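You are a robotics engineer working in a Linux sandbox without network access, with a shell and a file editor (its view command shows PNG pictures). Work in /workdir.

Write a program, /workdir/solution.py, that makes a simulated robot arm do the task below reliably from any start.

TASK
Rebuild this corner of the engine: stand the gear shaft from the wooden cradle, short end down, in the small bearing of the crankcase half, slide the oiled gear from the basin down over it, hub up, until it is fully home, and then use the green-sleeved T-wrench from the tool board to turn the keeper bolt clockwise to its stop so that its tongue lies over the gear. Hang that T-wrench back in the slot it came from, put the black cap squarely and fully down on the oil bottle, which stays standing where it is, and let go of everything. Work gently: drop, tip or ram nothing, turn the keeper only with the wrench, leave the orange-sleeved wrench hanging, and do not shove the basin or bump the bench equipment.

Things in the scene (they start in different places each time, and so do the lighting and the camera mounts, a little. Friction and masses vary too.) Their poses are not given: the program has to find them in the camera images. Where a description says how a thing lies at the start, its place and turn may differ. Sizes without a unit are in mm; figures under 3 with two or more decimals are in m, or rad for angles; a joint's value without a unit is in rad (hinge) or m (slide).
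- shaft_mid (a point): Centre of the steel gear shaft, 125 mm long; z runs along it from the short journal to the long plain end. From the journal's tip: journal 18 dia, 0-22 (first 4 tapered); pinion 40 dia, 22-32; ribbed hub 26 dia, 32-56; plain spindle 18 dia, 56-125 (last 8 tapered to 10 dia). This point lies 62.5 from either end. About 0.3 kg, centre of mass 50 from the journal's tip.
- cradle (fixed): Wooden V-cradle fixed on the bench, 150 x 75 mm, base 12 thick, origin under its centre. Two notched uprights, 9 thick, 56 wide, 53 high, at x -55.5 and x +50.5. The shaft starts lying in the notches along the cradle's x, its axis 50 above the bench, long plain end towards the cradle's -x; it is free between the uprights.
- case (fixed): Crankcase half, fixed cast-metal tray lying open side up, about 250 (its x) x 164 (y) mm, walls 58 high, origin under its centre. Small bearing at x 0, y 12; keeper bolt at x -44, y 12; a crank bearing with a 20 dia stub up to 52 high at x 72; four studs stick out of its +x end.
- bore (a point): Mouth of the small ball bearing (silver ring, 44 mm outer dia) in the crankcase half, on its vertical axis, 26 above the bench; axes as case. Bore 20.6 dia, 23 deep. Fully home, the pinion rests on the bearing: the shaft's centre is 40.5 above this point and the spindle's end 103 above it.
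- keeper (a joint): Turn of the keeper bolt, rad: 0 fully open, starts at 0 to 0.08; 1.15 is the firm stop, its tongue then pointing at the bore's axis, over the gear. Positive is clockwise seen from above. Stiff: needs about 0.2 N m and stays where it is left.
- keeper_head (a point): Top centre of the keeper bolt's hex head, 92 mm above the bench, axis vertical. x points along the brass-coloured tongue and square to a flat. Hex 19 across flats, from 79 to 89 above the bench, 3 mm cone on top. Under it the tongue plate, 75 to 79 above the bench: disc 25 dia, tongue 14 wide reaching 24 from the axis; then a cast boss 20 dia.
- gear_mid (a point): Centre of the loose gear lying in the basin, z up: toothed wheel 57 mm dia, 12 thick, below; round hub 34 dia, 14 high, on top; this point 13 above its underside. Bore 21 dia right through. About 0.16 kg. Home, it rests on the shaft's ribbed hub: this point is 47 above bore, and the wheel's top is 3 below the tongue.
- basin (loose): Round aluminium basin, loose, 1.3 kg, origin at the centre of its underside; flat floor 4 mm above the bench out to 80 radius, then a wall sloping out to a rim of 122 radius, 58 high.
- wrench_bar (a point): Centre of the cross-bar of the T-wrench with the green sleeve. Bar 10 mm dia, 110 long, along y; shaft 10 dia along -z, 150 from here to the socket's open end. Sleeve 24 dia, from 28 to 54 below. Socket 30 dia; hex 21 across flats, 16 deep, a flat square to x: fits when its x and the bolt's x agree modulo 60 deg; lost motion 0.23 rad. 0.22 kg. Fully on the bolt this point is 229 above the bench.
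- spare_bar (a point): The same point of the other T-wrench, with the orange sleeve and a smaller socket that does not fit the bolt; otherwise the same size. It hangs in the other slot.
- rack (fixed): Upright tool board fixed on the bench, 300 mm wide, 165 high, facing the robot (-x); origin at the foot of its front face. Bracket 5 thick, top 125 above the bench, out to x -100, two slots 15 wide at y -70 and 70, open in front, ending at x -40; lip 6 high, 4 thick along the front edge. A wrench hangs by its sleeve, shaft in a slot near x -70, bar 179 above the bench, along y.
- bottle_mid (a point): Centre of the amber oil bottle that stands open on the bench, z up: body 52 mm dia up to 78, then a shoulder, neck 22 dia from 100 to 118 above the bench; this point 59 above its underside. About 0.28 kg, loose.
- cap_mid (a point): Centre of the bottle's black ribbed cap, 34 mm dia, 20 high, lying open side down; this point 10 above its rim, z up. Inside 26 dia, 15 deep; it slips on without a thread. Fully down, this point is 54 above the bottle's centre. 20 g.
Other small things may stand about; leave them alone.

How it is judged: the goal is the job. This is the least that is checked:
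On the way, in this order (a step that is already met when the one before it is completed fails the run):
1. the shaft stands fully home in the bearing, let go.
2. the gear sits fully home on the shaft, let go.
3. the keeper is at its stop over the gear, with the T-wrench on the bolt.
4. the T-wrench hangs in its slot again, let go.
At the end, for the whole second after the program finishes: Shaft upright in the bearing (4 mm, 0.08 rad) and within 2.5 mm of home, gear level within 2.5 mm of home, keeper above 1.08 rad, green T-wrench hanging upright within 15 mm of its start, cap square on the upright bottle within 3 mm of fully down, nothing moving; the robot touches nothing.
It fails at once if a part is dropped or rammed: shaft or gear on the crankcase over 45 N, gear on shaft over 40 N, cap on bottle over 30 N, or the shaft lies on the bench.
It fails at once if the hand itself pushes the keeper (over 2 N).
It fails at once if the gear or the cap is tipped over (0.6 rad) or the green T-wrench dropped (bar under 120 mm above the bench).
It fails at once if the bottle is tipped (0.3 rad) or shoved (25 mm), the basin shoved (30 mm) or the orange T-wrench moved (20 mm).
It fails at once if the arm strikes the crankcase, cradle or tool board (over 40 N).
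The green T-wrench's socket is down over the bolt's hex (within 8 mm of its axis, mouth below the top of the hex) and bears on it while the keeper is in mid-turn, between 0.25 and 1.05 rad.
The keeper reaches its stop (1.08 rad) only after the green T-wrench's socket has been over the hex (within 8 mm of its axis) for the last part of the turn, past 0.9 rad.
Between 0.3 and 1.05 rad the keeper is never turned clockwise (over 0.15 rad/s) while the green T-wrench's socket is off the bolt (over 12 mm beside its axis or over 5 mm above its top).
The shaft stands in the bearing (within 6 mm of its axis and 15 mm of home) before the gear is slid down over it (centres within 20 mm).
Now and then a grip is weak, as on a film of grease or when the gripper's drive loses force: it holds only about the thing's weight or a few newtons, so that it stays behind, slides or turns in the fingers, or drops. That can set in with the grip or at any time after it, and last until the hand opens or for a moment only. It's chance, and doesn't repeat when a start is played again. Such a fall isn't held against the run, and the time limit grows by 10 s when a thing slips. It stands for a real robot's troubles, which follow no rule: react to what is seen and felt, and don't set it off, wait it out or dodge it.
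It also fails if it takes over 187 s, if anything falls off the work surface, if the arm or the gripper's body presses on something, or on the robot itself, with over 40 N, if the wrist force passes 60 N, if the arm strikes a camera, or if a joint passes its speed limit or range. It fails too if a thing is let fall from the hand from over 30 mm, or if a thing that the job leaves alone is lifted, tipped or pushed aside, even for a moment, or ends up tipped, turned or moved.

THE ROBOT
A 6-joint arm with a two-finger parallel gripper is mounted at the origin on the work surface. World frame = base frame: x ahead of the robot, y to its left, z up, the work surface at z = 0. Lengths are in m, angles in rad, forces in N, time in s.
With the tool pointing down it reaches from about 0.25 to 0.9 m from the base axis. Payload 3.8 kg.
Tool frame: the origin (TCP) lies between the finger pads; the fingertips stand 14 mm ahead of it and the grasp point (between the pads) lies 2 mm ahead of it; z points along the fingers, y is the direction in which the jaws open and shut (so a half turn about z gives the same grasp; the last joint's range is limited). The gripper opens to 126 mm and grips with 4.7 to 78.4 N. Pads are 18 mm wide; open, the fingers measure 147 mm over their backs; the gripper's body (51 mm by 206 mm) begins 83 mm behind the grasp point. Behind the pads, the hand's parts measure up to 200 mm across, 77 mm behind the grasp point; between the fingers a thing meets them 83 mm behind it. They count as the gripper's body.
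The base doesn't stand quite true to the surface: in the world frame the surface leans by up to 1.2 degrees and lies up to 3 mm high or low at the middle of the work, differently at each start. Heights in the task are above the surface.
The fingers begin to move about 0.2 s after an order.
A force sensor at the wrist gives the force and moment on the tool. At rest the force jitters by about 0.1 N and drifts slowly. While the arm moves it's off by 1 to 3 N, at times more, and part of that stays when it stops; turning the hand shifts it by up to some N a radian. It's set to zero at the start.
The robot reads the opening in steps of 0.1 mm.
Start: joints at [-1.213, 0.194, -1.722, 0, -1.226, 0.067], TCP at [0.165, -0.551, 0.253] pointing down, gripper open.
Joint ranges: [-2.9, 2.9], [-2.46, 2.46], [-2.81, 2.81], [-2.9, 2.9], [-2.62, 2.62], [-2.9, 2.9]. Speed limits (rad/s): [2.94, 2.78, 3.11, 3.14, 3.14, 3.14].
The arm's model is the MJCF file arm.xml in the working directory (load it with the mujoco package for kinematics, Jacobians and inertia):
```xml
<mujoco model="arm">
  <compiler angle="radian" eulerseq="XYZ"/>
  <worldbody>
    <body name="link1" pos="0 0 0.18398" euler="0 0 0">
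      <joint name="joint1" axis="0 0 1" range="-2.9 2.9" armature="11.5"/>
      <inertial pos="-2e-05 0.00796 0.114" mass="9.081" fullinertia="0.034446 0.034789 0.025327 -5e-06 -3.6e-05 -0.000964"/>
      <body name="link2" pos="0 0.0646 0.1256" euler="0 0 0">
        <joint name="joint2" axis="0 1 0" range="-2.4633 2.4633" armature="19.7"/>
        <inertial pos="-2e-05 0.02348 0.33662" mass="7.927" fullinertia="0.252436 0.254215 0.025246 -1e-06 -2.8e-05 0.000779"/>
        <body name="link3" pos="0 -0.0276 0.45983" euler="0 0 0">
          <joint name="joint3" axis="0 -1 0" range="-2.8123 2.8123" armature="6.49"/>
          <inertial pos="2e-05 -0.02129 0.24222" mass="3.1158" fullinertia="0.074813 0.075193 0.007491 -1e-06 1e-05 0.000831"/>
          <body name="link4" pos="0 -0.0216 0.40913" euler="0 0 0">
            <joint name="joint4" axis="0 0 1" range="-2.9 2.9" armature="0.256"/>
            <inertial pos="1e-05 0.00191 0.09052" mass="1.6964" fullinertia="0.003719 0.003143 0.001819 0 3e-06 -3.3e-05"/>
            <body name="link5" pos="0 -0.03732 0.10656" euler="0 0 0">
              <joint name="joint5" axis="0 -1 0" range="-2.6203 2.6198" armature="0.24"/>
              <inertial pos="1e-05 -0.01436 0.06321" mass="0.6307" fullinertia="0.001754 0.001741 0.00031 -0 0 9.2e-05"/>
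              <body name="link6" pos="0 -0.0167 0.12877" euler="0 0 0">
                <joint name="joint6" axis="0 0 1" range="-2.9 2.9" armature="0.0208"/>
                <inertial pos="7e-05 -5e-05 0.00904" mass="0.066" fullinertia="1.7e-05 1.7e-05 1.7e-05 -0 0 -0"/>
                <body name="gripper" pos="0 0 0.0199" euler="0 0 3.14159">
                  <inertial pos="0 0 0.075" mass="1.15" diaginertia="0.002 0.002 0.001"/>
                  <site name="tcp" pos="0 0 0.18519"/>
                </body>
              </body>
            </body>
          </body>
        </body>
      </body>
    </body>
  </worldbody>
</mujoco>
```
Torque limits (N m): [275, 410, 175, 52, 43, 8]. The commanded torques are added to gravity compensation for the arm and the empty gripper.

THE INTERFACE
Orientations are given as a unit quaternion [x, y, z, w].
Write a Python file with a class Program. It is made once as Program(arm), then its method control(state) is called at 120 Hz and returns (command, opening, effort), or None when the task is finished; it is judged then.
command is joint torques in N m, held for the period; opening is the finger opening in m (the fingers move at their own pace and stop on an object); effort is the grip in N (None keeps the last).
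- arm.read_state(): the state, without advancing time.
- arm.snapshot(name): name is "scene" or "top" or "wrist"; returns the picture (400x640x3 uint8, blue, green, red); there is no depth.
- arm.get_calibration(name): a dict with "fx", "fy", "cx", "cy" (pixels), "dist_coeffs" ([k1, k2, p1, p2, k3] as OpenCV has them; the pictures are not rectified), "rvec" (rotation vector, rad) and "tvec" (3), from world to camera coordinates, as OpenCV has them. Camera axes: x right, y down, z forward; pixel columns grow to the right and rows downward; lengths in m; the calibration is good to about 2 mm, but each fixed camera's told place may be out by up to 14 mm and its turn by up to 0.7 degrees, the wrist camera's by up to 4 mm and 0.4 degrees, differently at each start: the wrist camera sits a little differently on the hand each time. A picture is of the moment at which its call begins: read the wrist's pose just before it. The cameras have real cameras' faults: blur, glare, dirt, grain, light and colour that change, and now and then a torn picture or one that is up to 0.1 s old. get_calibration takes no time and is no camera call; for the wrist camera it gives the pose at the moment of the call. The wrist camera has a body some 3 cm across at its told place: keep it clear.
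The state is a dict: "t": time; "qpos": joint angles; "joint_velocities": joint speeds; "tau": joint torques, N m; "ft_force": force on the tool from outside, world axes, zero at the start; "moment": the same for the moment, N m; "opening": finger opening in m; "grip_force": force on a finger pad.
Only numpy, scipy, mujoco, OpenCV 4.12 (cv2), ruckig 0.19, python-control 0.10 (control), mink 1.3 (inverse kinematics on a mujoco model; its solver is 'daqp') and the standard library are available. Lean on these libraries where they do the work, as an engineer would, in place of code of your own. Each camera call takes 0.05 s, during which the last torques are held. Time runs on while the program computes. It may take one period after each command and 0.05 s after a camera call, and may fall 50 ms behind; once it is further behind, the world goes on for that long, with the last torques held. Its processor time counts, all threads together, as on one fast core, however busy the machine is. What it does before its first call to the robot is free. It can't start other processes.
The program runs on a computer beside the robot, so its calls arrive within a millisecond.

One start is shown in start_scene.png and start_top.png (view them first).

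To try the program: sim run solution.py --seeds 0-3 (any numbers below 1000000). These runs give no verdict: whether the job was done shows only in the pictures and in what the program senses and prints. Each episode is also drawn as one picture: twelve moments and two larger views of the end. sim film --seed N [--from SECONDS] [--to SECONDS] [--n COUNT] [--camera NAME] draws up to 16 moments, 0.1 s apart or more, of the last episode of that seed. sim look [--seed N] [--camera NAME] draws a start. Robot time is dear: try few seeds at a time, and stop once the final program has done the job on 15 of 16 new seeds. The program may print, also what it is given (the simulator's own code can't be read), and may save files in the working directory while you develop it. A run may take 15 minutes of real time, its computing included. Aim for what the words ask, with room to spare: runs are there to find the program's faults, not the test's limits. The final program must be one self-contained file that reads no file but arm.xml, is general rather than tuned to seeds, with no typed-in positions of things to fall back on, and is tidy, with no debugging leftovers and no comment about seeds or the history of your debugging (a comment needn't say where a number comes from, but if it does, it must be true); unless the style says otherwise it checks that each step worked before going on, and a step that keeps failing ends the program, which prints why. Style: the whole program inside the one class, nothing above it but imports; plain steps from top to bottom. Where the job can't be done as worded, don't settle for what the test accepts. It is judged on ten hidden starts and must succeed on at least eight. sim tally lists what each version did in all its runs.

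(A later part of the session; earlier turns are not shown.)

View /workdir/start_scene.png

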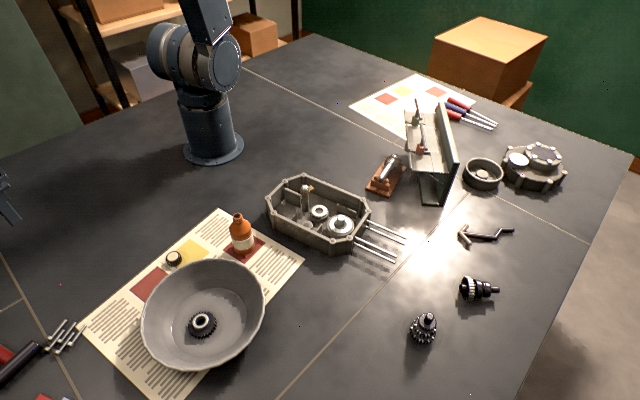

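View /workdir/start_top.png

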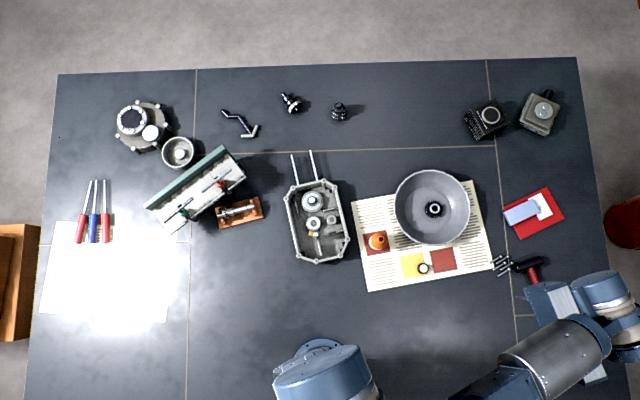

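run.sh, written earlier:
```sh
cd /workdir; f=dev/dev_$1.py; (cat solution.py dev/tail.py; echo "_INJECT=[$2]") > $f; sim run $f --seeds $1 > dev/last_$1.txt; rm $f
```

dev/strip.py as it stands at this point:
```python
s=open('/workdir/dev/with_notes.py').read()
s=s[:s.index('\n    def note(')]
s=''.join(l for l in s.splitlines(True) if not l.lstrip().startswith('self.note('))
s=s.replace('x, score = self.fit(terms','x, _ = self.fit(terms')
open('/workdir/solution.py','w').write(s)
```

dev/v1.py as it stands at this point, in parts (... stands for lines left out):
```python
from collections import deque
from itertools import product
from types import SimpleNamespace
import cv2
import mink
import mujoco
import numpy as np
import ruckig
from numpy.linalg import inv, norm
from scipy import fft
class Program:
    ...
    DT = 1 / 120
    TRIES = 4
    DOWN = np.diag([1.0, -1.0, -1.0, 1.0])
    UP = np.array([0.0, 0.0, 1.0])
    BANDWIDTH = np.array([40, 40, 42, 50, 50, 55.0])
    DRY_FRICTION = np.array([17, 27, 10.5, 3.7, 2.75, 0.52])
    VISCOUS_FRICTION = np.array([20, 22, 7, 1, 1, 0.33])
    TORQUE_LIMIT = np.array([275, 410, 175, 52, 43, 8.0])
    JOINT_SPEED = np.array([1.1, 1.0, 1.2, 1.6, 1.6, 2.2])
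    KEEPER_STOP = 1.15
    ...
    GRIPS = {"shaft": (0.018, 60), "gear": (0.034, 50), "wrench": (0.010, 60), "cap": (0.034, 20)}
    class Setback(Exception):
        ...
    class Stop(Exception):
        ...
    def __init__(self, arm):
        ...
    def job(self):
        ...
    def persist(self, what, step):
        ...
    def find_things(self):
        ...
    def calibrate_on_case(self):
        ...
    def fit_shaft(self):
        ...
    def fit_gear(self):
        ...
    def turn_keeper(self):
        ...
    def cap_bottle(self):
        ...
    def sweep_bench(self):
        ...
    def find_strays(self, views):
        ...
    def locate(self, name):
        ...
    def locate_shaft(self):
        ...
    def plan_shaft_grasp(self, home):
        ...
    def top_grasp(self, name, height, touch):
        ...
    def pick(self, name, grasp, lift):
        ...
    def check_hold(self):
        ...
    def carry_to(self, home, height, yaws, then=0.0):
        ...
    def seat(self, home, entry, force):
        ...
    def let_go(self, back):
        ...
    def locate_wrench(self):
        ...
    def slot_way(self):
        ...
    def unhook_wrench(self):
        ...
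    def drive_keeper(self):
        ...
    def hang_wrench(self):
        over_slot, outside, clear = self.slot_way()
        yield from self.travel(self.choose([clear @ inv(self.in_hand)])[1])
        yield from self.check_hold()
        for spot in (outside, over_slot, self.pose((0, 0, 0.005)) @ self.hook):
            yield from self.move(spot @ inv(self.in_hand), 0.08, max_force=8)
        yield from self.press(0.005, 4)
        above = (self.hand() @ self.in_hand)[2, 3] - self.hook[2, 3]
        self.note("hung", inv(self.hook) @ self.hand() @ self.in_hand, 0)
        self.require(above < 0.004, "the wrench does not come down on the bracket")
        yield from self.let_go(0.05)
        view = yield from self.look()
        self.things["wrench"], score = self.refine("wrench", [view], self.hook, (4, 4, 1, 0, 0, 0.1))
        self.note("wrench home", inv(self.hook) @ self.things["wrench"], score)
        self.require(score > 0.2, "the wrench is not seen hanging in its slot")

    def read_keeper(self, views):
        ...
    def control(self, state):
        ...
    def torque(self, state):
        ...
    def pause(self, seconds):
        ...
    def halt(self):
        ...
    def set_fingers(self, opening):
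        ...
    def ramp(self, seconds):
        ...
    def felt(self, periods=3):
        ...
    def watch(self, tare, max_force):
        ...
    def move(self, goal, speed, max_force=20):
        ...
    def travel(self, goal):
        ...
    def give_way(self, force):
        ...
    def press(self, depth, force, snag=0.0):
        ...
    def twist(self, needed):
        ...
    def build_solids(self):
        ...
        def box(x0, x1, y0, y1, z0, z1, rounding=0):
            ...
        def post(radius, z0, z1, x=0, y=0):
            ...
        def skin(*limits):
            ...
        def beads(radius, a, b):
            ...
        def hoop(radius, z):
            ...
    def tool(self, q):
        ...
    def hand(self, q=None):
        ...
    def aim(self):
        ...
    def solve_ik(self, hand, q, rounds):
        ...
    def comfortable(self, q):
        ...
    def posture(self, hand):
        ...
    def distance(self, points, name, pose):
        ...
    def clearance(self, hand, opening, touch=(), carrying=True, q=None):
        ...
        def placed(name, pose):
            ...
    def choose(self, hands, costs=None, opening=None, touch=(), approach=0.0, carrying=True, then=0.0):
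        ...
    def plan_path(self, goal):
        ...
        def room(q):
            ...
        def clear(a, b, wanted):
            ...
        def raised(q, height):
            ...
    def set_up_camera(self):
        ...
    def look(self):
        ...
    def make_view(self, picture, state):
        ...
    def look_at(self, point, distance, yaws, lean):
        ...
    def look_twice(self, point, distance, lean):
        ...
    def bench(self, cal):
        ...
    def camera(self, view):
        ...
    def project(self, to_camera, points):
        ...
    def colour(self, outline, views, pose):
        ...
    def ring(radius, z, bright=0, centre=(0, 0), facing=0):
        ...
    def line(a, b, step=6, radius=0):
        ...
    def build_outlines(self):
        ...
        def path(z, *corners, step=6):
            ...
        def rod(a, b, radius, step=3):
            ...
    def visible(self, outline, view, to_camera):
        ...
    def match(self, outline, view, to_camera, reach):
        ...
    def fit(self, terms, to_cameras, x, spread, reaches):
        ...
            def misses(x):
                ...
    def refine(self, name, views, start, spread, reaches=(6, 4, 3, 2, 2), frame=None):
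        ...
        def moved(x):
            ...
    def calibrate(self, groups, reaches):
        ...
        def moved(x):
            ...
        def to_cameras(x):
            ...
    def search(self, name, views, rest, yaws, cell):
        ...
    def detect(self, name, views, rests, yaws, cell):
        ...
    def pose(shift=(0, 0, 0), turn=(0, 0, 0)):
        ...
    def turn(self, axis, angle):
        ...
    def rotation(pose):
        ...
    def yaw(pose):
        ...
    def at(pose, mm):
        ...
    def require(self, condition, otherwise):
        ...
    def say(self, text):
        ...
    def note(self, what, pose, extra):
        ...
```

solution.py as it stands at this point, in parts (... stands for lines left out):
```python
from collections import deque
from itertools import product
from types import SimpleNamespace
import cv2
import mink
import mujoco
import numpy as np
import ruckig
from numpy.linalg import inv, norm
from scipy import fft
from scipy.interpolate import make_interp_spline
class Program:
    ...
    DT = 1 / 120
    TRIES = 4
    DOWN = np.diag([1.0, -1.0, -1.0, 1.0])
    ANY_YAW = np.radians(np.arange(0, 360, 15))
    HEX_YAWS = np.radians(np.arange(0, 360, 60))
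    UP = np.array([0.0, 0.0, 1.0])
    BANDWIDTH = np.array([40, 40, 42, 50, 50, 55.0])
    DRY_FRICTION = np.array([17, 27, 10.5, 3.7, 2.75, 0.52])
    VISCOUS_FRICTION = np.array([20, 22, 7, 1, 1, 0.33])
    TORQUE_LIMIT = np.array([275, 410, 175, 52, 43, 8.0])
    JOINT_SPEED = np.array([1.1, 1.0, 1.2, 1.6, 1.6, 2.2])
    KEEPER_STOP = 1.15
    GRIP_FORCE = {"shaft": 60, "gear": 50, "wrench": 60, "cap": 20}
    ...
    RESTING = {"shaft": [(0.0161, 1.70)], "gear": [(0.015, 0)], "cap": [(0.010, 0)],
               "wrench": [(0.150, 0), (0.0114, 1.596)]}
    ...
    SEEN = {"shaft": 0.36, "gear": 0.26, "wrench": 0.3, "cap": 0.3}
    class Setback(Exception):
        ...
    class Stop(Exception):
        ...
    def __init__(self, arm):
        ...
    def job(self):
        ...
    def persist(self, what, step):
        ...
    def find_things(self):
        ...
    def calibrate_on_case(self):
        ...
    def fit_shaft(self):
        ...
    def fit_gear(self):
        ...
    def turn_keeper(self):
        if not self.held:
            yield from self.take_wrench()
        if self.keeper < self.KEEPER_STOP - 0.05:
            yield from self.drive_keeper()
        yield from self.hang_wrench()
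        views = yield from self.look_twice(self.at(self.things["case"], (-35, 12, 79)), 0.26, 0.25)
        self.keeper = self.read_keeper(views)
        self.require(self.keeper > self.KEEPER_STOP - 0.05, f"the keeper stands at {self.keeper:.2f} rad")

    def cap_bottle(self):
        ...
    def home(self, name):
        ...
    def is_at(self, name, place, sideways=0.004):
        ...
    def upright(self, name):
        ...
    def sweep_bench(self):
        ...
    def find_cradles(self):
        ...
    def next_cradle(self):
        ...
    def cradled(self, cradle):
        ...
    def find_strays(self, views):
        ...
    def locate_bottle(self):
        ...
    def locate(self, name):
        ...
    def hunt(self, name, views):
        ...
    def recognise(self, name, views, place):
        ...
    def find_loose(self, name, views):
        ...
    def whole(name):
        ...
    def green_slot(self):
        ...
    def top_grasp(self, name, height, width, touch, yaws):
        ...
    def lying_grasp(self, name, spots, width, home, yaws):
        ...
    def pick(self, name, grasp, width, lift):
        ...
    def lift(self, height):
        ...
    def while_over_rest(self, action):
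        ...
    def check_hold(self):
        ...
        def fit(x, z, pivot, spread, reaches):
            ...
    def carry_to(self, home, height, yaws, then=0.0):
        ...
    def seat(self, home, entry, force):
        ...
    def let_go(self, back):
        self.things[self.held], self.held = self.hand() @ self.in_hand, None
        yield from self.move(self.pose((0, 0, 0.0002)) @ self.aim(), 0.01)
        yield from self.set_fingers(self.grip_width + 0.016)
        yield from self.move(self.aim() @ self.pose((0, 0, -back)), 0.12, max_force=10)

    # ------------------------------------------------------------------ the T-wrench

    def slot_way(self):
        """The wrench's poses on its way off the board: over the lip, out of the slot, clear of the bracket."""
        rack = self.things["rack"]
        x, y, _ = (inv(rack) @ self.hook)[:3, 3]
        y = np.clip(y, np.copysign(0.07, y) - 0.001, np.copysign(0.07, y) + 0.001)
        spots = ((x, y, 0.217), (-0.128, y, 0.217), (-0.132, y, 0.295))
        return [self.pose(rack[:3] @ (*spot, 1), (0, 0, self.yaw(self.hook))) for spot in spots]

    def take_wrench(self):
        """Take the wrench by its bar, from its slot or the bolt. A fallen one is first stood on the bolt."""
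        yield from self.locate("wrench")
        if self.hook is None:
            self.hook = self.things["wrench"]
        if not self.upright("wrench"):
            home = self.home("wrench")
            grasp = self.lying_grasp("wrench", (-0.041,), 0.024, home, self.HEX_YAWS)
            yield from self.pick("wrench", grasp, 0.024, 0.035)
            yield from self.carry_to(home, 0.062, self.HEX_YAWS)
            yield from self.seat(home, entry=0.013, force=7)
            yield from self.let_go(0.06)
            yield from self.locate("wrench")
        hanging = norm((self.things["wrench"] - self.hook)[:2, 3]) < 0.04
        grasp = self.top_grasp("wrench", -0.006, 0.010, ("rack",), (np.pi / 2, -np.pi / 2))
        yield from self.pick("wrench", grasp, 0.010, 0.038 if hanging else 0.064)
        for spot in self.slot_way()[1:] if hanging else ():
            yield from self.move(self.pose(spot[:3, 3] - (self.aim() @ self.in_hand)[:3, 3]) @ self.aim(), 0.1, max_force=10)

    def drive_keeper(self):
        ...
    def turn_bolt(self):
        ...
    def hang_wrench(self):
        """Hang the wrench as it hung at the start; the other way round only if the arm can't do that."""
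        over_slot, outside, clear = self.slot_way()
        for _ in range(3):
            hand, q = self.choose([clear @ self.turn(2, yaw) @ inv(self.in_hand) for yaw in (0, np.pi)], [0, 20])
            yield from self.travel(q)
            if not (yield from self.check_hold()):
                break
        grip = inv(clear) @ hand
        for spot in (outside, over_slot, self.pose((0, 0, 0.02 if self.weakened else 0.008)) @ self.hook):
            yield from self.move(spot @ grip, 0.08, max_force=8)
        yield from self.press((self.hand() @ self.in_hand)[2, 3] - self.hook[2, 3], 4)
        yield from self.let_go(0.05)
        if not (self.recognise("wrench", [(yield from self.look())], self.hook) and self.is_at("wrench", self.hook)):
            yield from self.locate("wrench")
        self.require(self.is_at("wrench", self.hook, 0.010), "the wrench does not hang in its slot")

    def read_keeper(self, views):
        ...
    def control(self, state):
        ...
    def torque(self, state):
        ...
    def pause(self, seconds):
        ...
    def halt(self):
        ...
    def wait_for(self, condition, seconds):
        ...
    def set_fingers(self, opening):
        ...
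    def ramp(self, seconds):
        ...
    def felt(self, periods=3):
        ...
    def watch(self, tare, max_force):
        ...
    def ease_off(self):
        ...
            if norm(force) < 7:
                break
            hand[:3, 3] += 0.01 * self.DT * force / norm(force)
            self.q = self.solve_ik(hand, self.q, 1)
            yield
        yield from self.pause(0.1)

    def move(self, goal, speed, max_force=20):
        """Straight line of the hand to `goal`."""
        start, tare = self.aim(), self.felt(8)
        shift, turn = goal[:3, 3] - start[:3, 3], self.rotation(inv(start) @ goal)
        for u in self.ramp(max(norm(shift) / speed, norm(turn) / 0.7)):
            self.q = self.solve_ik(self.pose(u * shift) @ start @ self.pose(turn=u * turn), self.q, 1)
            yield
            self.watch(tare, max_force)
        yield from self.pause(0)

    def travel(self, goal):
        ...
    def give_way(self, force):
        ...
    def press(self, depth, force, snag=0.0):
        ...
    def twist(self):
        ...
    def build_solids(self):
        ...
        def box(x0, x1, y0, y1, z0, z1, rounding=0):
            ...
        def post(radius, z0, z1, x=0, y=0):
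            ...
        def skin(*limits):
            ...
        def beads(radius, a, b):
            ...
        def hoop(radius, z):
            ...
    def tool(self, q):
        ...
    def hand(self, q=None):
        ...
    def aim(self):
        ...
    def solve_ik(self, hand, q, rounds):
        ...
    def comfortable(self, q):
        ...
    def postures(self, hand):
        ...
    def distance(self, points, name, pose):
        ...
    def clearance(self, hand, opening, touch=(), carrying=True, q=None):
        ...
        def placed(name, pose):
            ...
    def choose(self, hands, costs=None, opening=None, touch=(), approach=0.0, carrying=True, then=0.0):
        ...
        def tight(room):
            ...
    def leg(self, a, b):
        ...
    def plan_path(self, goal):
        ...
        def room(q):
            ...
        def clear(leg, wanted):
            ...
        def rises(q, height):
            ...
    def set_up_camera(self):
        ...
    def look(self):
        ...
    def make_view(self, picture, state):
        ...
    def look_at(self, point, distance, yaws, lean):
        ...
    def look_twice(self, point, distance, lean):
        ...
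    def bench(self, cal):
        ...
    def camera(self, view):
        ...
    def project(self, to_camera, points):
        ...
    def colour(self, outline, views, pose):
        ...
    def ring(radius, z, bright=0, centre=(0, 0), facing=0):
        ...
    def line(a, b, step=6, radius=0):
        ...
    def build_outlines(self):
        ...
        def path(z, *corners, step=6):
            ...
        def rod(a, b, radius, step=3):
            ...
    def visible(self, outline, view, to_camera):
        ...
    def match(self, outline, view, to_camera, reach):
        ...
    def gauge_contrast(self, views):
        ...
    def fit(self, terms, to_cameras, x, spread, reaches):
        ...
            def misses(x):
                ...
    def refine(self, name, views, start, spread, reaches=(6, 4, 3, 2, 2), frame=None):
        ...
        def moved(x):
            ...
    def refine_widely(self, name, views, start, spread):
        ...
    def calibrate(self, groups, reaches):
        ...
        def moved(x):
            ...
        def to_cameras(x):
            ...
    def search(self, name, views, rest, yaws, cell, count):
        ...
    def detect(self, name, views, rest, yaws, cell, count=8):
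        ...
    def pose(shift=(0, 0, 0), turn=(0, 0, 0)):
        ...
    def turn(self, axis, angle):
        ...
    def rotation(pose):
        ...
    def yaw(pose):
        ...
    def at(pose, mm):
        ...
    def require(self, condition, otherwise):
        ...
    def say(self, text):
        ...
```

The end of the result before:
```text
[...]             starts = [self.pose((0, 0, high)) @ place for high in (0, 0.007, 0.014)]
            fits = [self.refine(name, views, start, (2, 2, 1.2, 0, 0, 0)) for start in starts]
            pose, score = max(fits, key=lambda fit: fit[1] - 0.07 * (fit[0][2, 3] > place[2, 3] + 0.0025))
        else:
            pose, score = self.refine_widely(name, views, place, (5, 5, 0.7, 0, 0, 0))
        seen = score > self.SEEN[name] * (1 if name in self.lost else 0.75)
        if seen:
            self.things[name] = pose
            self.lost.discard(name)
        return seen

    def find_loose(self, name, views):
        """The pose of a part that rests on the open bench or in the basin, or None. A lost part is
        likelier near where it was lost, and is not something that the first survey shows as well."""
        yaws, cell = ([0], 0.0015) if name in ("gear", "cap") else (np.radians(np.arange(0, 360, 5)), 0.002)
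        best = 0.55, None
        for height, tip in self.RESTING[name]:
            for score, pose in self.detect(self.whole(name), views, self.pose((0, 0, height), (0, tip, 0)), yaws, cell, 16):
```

```bash
cd /workdir && mkdir -p final && (for r in 100-101 102-103 104-105 106-107; do sim run solution.py --seeds $r > final/$r.txt & done; wait); cat final/10[0-7]-*.txt | grep -v " s  \(find\|calib\|stand\|slide\|turn\|cap the\)\|printed"; sim tally | tail -3
```

```text
seed 100: ran (120.9 s, 7.57 s of it while the program computed)
  peaks (forces smoothed over 0.04 s; joint_speed as a share of its limit): {'wrist_N': 5.77, 'joint_speed': 0.7}
     119.6 s  finished
seed 101: ran (121.21 s, 6.85 s of it while the program computed)
  peaks (forces smoothed over 0.04 s; joint_speed as a share of its limit): {'wrist_N': 6.29, 'joint_speed': 0.7}
     119.9 s  finished
seed 100 drawn, picture: /workdir/pics/film_64_100.png
seed 101 drawn, picture: /workdir/pics/film_64_101.png
2 run
seed 102: ran (131.96 s, 7.08 s of it while the program computed)
  peaks (forces smoothed over 0.04 s; joint_speed as a share of its limit): {'wrist_N': 6.82, 'joint_speed': 0.7}
     130.7 s  finished
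seed 103: ran (119.47 s, 5.72 s of it while the program computed)
  peaks (forces smoothed over 0.04 s; joint_speed as a share of its limit): {'wrist_N': 6.18, 'joint_speed': 0.7}
     118.2 s  finished
seed 102 drawn, picture: /workdir/pics/film_59_102.png
seed 103 drawn, picture: /workdir/pics/film_59_103.png
2 run
seed 104: ran (121.76 s, 6.28 s of it while the program computed)
  peaks (forces smoothed over 0.04 s; joint_speed as a share of its limit): {'wrist_N': 5.88, 'joint_speed': 0.7}
     120.5 s  finished
seed 105: ran (129.17 s, 8.98 s of it while the program computed)
  peaks (forces smoothed over 0.04 s; joint_speed as a share of its limit): {'wrist_N': 8.91, 'joint_speed': 0.7}
      29.9 s  setback: the grip on the shaft is weak
     127.9 s  finished
seed 104 drawn, picture: /workdir/pics/film_61_104.png
seed 105 drawn, picture: /workdir/pics/film_61_105.png
2 run
seed 106: ran (120.22 s, 6.54 s of it while the program computed)
  peaks (forces smoothed over 0.04 s; joint_speed as a share of its limit): {'wrist_N': 5.52, 'joint_speed': 0.7}
     118.9 s  finished
seed 107: ran (105.83 s, 6.6 s of it while the program computed)
  peaks (forces smoothed over 0.04 s; joint_speed as a share of its limit): {'wrist_N': 8.98, 'joint_speed': 0.7}
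      74.0 s  setback: the wrench has moved in the fingers
     103.5 s  setback: the hand has run into something
     103.8 s  setback: there is no clear path for the arm
     104.2 s  setback: there is no clear path for the arm
     104.5 s  giving up: could not turn the keeper and hang up the wrench: there is no clear path for the arm
seed 106 drawn, picture: /workdir/pics/film_65_106.png
seed 107 drawn, picture: /workdir/pics/film_65_107.png
2 run
version 24, dev/dev_18.py: 1 runs, on seeds 18; peak wrist force 6 N, highest fall 91 mm, largest shift of a thing to be left alone 0 mm
version 25, dev/dev_30-31.py: 8 runs, on seeds 24-31; peak wrist force 9 N, highest fall 0 mm, largest shift of a thing to be left alone 111 mm
version 26, solution.py as it stands: 8 runs, on seeds 100-107; peak wrist force 9 N, highest fall 0 mm, largest shift of a thing to be left alone 14 mm
```

```bash
cd /workdir && cat final/102-103.txt | head -14; sim film --seed 107 --from 70 --to 105 --n 16 --camera scene; sim film --seed 107 --from 68 --to 105 --n 16 --camera wrist
```

View /workdir/pics/film_65_107.png

```text
seed 102: ran (131.96 s, 7.08 s of it while the program computed)
  peaks (forces smoothed over 0.04 s; joint_speed as a share of its limit): {'wrist_N': 6.82, 'joint_speed': 0.7}
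  printed:
       0.0 s  find the things
       5.9 s  calibrate on the crankcase
      17.0 s  stand the shaft in the bearing
      52.3 s  slide the gear home
      74.2 s  turn the keeper and hang up the wrench
     109.2 s  cap the bottle
     130.7 s  finished
seed 103: ran (119.47 s, 5.72 s of it while the program computed)
  peaks (forces smoothed over 0.04 s; joint_speed as a share of its limit): {'wrist_N': 6.18, 'joint_speed': 0.7}
  printed:
       0.0 s  find the things
picture: /workdir/pics/part_5_107.png
picture: /workdir/pics/part_6_107.png
```

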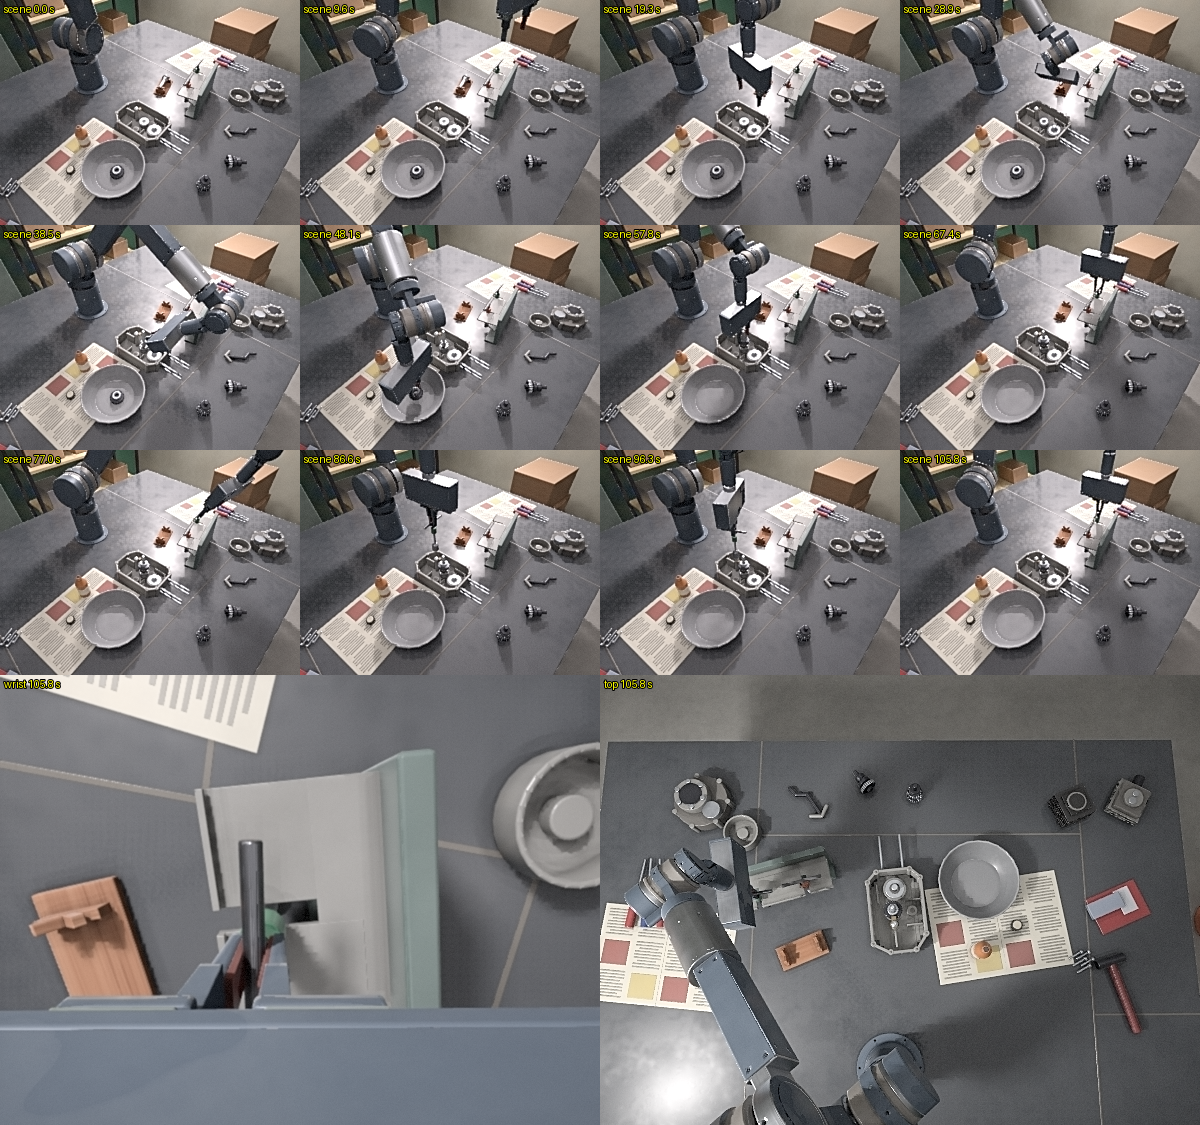

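View /workdir/pics/part_6_107.png

```bash
cd /workdir && sim film --seed 107 --from 100 --to 104.5 --n 9 --camera scene;  sim film --seed 107 --from 100 --to 104.5 --n 9 --camera wrist
```

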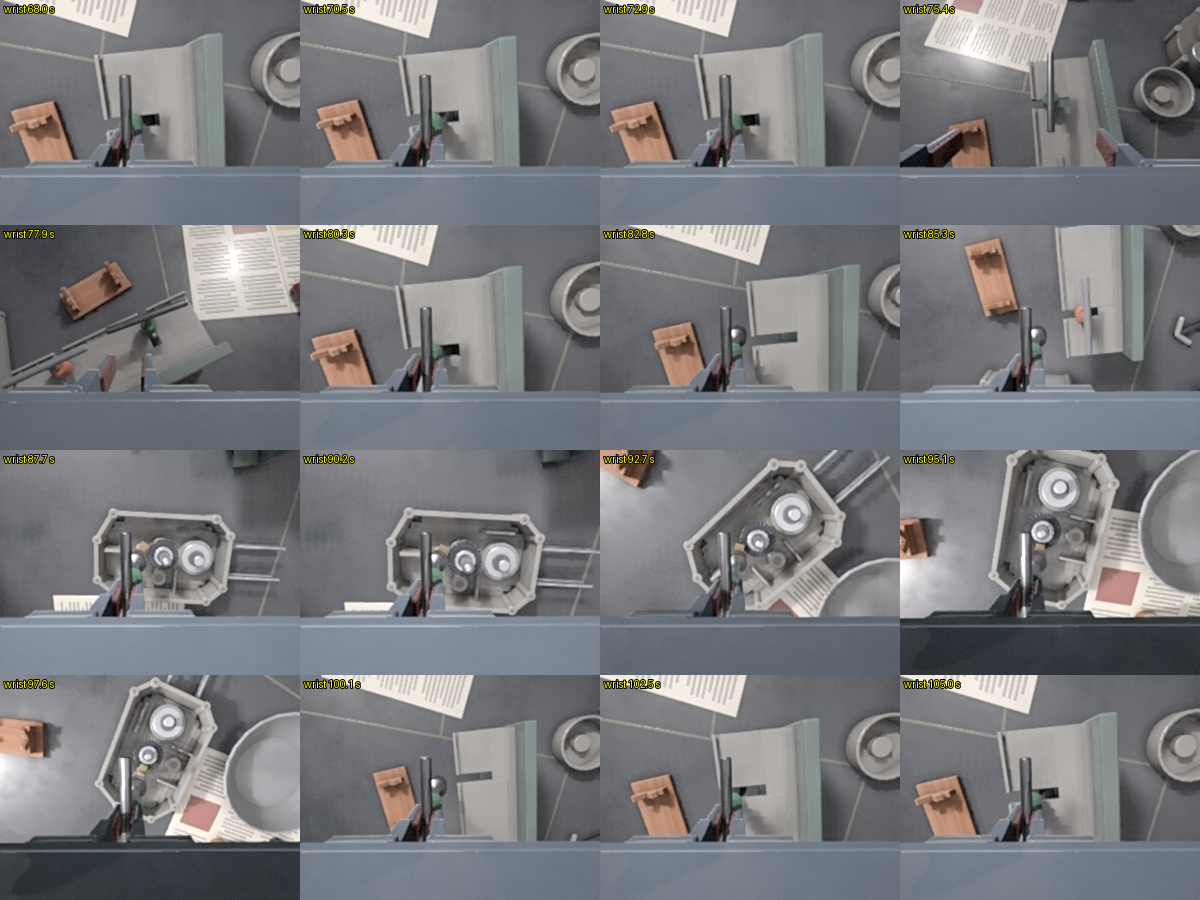

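```text
picture: /workdir/pics/part_7_107.png
picture: /workdir/pics/part_8_107.png
```

```bash
cd /workdir && python - <<'E'
s=open('dev/with_notes.py').read()
def rep(a,b):
    global s
    assert s.count(a)==1,(s.count(a),a); s=s.replace(a,b)
a=s.index('    def slot_way(');b=s.index('    def take_wrench(')
s=s[:a]+'''    def slot_way(self):
        """The wrench's poses on its way off the board: over the lip, out of the slot, clear of the bracket."""
        rack = self.things["rack"]
        x, y, _ = (inv(rack) @ self.hook)[:3, 3]
        y = np.clip(y, np.copysign(0.07, y) - 0.0005, np.copysign(0.07, y) + 0.0005)
        spots = ((x, y, 0.217), (-0.128, y, 0.217), (-0.132, y, 0.295))
        return [self.pose(rack[:3] @ (*spot, 1), (0, 0, self.yaw(self.hook))) for spot in spots]

    def thread(self, spots, speed):
        """Lead the held wrench through `spots` without turning it, giving way to the sides of the slot."""
        for spot in spots:
            goal = self.pose(spot[:3, 3] - (self.aim() @ self.in_hand)[:3, 3]) @ self.aim()
            yield from self.move(goal, speed, max_force=12, yielding=self.things["rack"][:3, 1])

    def leave_slot(self):
        """If the held wrench is in its slot or just in front of it, bring it out and clear of the bracket."""
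        over_slot, outside, clear = self.slot_way()
        wrench = self.aim() @ self.in_hand
        if norm((wrench - outside)[:2, 3]) < 0.075 and wrench[2, 3] < clear[2, 3] - 0.01:
            wrench[2, 3] = max(wrench[2, 3], over_slot[2, 3])
            yield from self.thread((wrench, outside, clear), 0.1)

'''+s[b:]
rep('''        for spot in self.slot_way()[1:] if hanging else ():
            yield from self.move(self.pose(spot[:3, 3] - (self.aim() @ self.in_hand)[:3, 3]) @ self.aim(), 0.1, max_force=10)
''','')
rep('''            yield from self.take_wrench()
''','''            yield from self.take_wrench()
        yield from self.leave_slot()
''')
rep('''            hand, q = self.choose([clear @ self.turn(2, yaw) @ inv(self.in_hand) for yaw in (0, np.pi)], [0, 20])
            yield from self.travel(q)
''','''            hands = [clear @ self.turn(2, yaw) @ inv(self.in_hand) for yaw in (0, np.pi)]
            yield from self.travel(self.choose(hands, [0, 20])[1])
''')
rep('''        grip = inv(clear) @ hand
        for spot in (outside, over_slot, self.pose((0, 0, 0.02 if self.weakened else 0.008)) @ self.hook):
            yield from self.move(spot @ grip, 0.08, max_force=8)
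''','''        yield from self.thread((outside, over_slot), 0.08)
''')
rep('''    def move(self, goal, speed, max_force=20):
        """Straight line of the hand to `goal`."""
        start, tare = self.aim(), self.felt(8)
''','''    def move(self, goal, speed, max_force=20, yielding=(0, 0, 0)):
        """Straight line of the hand to `goal`, giving way to any force along the level direction `yielding`."""
        start, tare = self.aim(), self.felt(8)
''')
rep('''            self.q = self.solve_ik(self.pose(u * shift) @ start @ self.pose(turn=u * turn), self.q, 1)
''','''            start[:3, 3] += self.give_way(np.outer(yielding, yielding) @ (self.felt() - tare)[:3]) * self.DT
            self.q = self.solve_ik(self.pose(u * shift) @ start @ self.pose(turn=u * turn), self.q, 1)
''')
rep('''        self.note("hung", inv(self.hook) @ self.hand() @ self.in_hand, 0)
''','''        self.note("hung", inv(self.hook) @ self.hand() @ self.in_hand, 0)
        self.require((self.hand() @ self.in_hand)[2, 3] < self.hook[2, 3] + 0.018, "the wrench does not go down in its slot")
''')
rep('''[(yield from self.look())], self.hook) and self.is_at("wrench", self.hook)):''','''[(yield from self.look())], self.hook) and self.is_at("wrench", self.hook, 0.006)):''')
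open('dev/with_notes.py','w').write(s)
E
sed -n '/def hang_wrench/,/def read_keeper/p' dev/with_notes.py; (bash dev/run.sh 107 "" & bash dev/run.sh 102 "" & wait); for s in 107 102; do grep -v "detect\|cal \[\|green" dev/last_$s.txt; done
```

```text
    def hang_wrench(self):
        """Hang the wrench as it hung at the start; the other way round only if the arm can't do that."""
        over_slot, outside, clear = self.slot_way()
        for _ in range(3):
            hands = [clear @ self.turn(2, yaw) @ inv(self.in_hand) for yaw in (0, np.pi)]
            yield from self.travel(self.choose(hands, [0, 20])[1])
            if not (yield from self.check_hold()):
                break
        yield from self.thread((outside, over_slot), 0.08)
        yield from self.press((self.hand() @ self.in_hand)[2, 3] - self.hook[2, 3], 4)
        self.note("hung", inv(self.hook) @ self.hand() @ self.in_hand, 0)
        self.require((self.hand() @ self.in_hand)[2, 3] < self.hook[2, 3] + 0.018, "the wrench does not go down in its slot")
        yield from self.let_go(0.05)
        if not (self.recognise("wrench", [(yield from self.look())], self.hook) and self.is_at("wrench", self.hook, 0.006)):
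            yield from self.locate("wrench")
        self.require(self.is_at("wrench", self.hook, 0.010), "the wrench does not hang in its slot")

    def read_keeper(self, views):
seed 107: ran (151.79 s, 5.21 s of it while the program computed)
  peaks (forces smoothed over 0.04 s; joint_speed as a share of its limit): {'wrist_N': 8.32, 'joint_speed': 0.7}
  printed:
       0.0 s  find the things
       5.9 s  calibrate on the crankcase
      16.6 s      keeper [0.  0.2 0. ] [0.0, 0.0, 1.101] (0.816 0.049)
      16.6 s  stand the shaft in the bearing
      20.6 s      shaft [-0.   0.6 -2.6] [0.0, 0.0, -0.0] 0.589
      27.2 s      grip [17.6  0.  14.9] [-2.848, 0.0, 1.325] (0.017 60.000)
      28.5 s      hold [ 0.9 -0.  -0.4] [0.0, -0.048, -0.0] (0.468 0.530 False)
      31.5 s      hold [ 0.3 -0.1 -0.8] [-0.0, -0.01, 0.0] (0.505 0.526 False)
      35.6 s      seat [-0.   0.1  0.2] [0.0, 0.0, 0.0] [ 0. -0.  0.]
      40.3 s      shaft [0.7 0.4 0.1] [0.0, 0.0, 0.0] 0.536
      40.3 s  slide the gear home
      42.9 s      gear [-1.   1.   0.2] [0.0, 0.0, 0.0] 0.693
      46.0 s      grip [-0.1  0.  15.5] [3.114, 0.41, 0.0] (0.033 50.000)
      47.5 s      hold [ 0.6 -0.  -1.2] [-0.0, -0.01, -0.0] (0.512 0.547 False)
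      50.5 s      hold [ 0.6 -0.  -1.2] [-0.0, -0.009, -0.0] (0.491 0.510 False)
      55.5 s      seat [-0.   0.2  0.3] [0.0, 0.0, -0.261] [ 0. -0.  0.]
      60.2 s      gear [-0.1 -0.2 -0.2] [0.0, 0.0, 0.0] 0.416
      60.2 s  turn the keeper and hang up the wrench
      63.1 s      wrench [-1.6 -7.4 -0.2] [0.0, 0.0, -0.092] 0.573
      66.6 s      grip [-0.2  0.  -5.9] [2.222, 2.221, 0.0] (0.009 60.000)
      68.0 s      hold [ 5.  -0.3  4.1] [0.0, -0.005, -0.0] (0.344 0.480 False)
      73.5 s      hold [5.5 0.  1. ] [0.0, 0.002, 0.0] (0.396 0.560 False)
      73.5 s  the wrench has moved in the fingers
      74.1 s      hold [ 0.1 -0.   0.3] [-0.0, 0.001, -0.0] (0.570 0.574 False)
      78.2 s      seat [ 0.7 -1.6  8.4] [0.0, 0.0, -1.047] [0. 0. 0.]
      82.2 s      seat [-2.4 -3.1  8.3] [0.001, 0.001, -1.047] [ 0. -0.  0.]
      86.0 s      seat [ 3.7  0.5 11.5] [0.001, 0.001, -1.047] [-0.  0. -0.]
      89.9 s      seat [ 1.8 -3.8  8.5] [0.001, 0.001, -1.047] [ 0.  0. -0.]
      94.0 s      seat [-0.8  0.6  8.7] [0.0, 0.0, -1.047] [-0. -0.  0.]
      97.8 s      seat [-5.5 -4.7 11.4] [0.001, 0.001, -1.047] [ 0.   -0.01  0.  ]
     101.7 s      seat [ 6.7  2.  11.7] [0.001, 0.001, -1.047] [-0.    0.01 -0.  ]
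     103.4 s  setback: the wrench sticks 12 mm above its seat
     103.7 s  turn the keeper and hang up the wrench
     103.8 s      hold [-0.4 -0.3  3.8] [-0.0, 0.001, 0.0] (0.557 0.565 False)
     108.7 s      seat [-0.5 -1.6 -1.2] [0.0, -0.0, -1.046] [0. 0. 0.]
     112.8 s      twist [0. 0. 0.] [0.0, 0.0, 0.0] (1.474 0.270 1.253 0.209 0.266)
     115.9 s      hold [ 0.7 -0.2 -0.9] [-0.0, 0.004, 0.0] (0.546 0.574 False)
     118.6 s      hold [-0.5 -0.3  3.9] [-0.0, -0.004, 0.0] (0.563 0.575 False)
     123.7 s      hung [-0.7  6.9 -0.9] [0.0, 0.0, -0.0] 0
     125.4 s      wrench [-0.4  9.1 -0.4] [0.0, 0.0, 0.002] 0.691
     128.0 s      wrench [-0.1 -0.7  0.3] [0.0, 0.0, -0.002] 0.662
     131.0 s      keeper [ 0.3 -0.   0. ] [0.0, 0.0, -0.011] (0.887 1.161)
     131.0 s  cap the bottle
     133.6 s      bottle [ 0.2  0.1 -0.5] [0.0, 0.0, 0.0] 0.529
     136.1 s      cap [-0.8  0.8  0.2] [0.0, 0.0, 0.0] 0.712
     139.1 s      grip [-0.1  0.   8.1] [3.115, 0.41, 0.0] (0.033 20.000)
     140.2 s      hold [ 0.2 -0.  -0.2] [-0.0, 0.067, 0.0] (0.691 0.722 False)
     142.6 s      hold [-0.  -0.1 -0.8] [-0.0, -0.006, -0.0] (0.645 0.661 False)
     145.8 s      seat [0.  0.  0.8] [0.0, -0.0, 0.001] [ 0. -0.  0.]
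     150.0 s      cap [0.1 0.1 0. ] [0.0, 0.0, 0.0] 0.649
     150.5 s  finished
    saved /workdir/data/r_230103585.pkl
seed 107 drawn, picture: /workdir/pics/film_67_107.png
1 run
seed 102: ran (130.25 s, 5.79 s of it while the program computed)
  peaks (forces smoothed over 0.04 s; joint_speed as a share of its limit): {'wrist_N': 6.95, 'joint_speed': 0.7}
  printed:
       0.0 s  find the things
       5.9 s  calibrate on the crankcase
      15.5 s      keeper [-0.   0.1  0. ] [0.0, 0.0, 1.089] (0.822 0.061)
      15.5 s      stray [ 202.4 -105.     0. ] [0.0, 0.0, 0.0] (52 118)
      15.5 s      stray [202.4 222.5   0. ] [0.0, 0.0, 0.0] (46 106)
      15.5 s      stray [408.7 484.6   0. ] [0.0, 0.0, 0.0] (90 712)
      15.5 s  stand the shaft in the bearing
      18.3 s      shaft [-0.   1.9  0.2] [-0.002, 0.0, -0.0] 0.492
      24.8 s      grip [11.5  0.  16.3] [-2.735, -0.343, 1.273] (0.017 59.999)
      26.1 s      hold [ 0.4 -0.  -0.3] [-0.0, -0.009, -0.0] (0.527 0.552 False)
      39.6 s      hold [-1.4 -0.1  0.1] [-0.0, -0.418, 0.0] (0.225 0.601 False)
      39.6 s  the shaft has moved in the fingers
      42.6 s      hold [-0.3  0.2  0.9] [0.0, -0.007, -0.0] (0.597 0.616 False)
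      46.8 s      seat [ 0.  -0.2  2.2] [-0.001, 0.0, -0.263] [-0.  0.  0.]
      51.4 s      shaft [-1.  -0.1  0.3] [0.0, 0.0, 0.0] 0.524
      51.4 s  slide the gear home
      53.9 s      gear [-1.4 -1.6  0.1] [0.0, 0.0, 0.0] 0.681
      57.0 s      grip [ 0.1  0.  15.6] [-3.141, 0.0, 0.0] (0.033 50.000)
      58.5 s      hold [ 0.3  0.1 -0.5] [-0.0, 0.049, 0.0] (0.402 0.490 False)
      62.5 s      hold [ 0.5  0.  -0.1] [0.0, 0.018, 0.0] (0.408 0.428 False)
      67.5 s      seat [ 0.2 -0.2  0.7] [-0.001, -0.0, 0.0] [-0.  0.  0.]
      72.8 s      gear [-0.5 -0.6 -0.4] [0.0, 0.0, 0.0] 0.368
      72.8 s  turn the keeper and hang up the wrench
      75.6 s      wrench [ 0.2 -0.6  0.2] [0.0, 0.0, -0.095] 0.676
      79.2 s      grip [ 0.   0.  -5.9] [-2.221, -2.222, -0.0] (0.009 59.999)
      80.6 s      hold [-0.1 -0.1 -0. ] [-0.0, -0.005, 0.0] (0.481 0.484 False)
      85.5 s      hold [-0.4 -0.   0.2] [0.0, -0.001, 0.0] (0.613 0.621 False)
      88.9 s      seat [-0.1 -0.2  0. ] [-0.001, -0.0, -1.047] [ 0. -0.  0.]
      92.9 s      twist [0. 0. 0.] [0.0, 0.0, 0.0] (1.470 0.293 1.237 0.209 0.262)
      96.0 s      hold [-0.7 -0.1 -0.7] [-0.0, 0.006, 0.0] (0.538 0.579 False)
      97.8 s      hold [-0.4 -0.   0.1] [-0.0, 0.001, 0.0] (0.609 0.615 False)
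     102.8 s      hung [0.  0.1 0. ] [-0.0, -0.0, -0.001] 0
     104.5 s      wrench [ 0.4  0.3 -0.1] [0.0, 0.0, 0.001] 0.723
     108.0 s      keeper [ 0.1 -0.   0. ] [0.0, 0.0, -0.009] (0.894 1.159)
     108.0 s  cap the bottle
     110.9 s      bottle [-0.1  0.3 -0.5] [0.0, 0.0, 0.0] 0.573
     114.7 s      cap [-2.  -0.9  0.1] [0.0, 0.0, 0.0] 0.657
     117.8 s      grip [-0.1  0.   8.1] [-2.72, 1.572, 0.0] (0.034 20.000)
     119.0 s      hold [ 0.1 -0.   0. ] [0.0, 0.068, 0.0] (0.643 0.666 False)
     121.2 s      hold [0.1 0.  0.3] [-0.0, 0.073, 0.0] (0.645 0.677 False)
     124.3 s      seat [-0.  -0.1  0.6] [-0.0, 0.0, -0.523] [0. 0. 0.]
     128.5 s      cap [-0.1 -0.1  0.3] [0.0, 0.0, 0.0] 0.613
     128.9 s  finished
    saved /workdir/data/r_230083946.pkl
seed 102 drawn, picture: /workdir/pics/film_66_102.png
1 run
```

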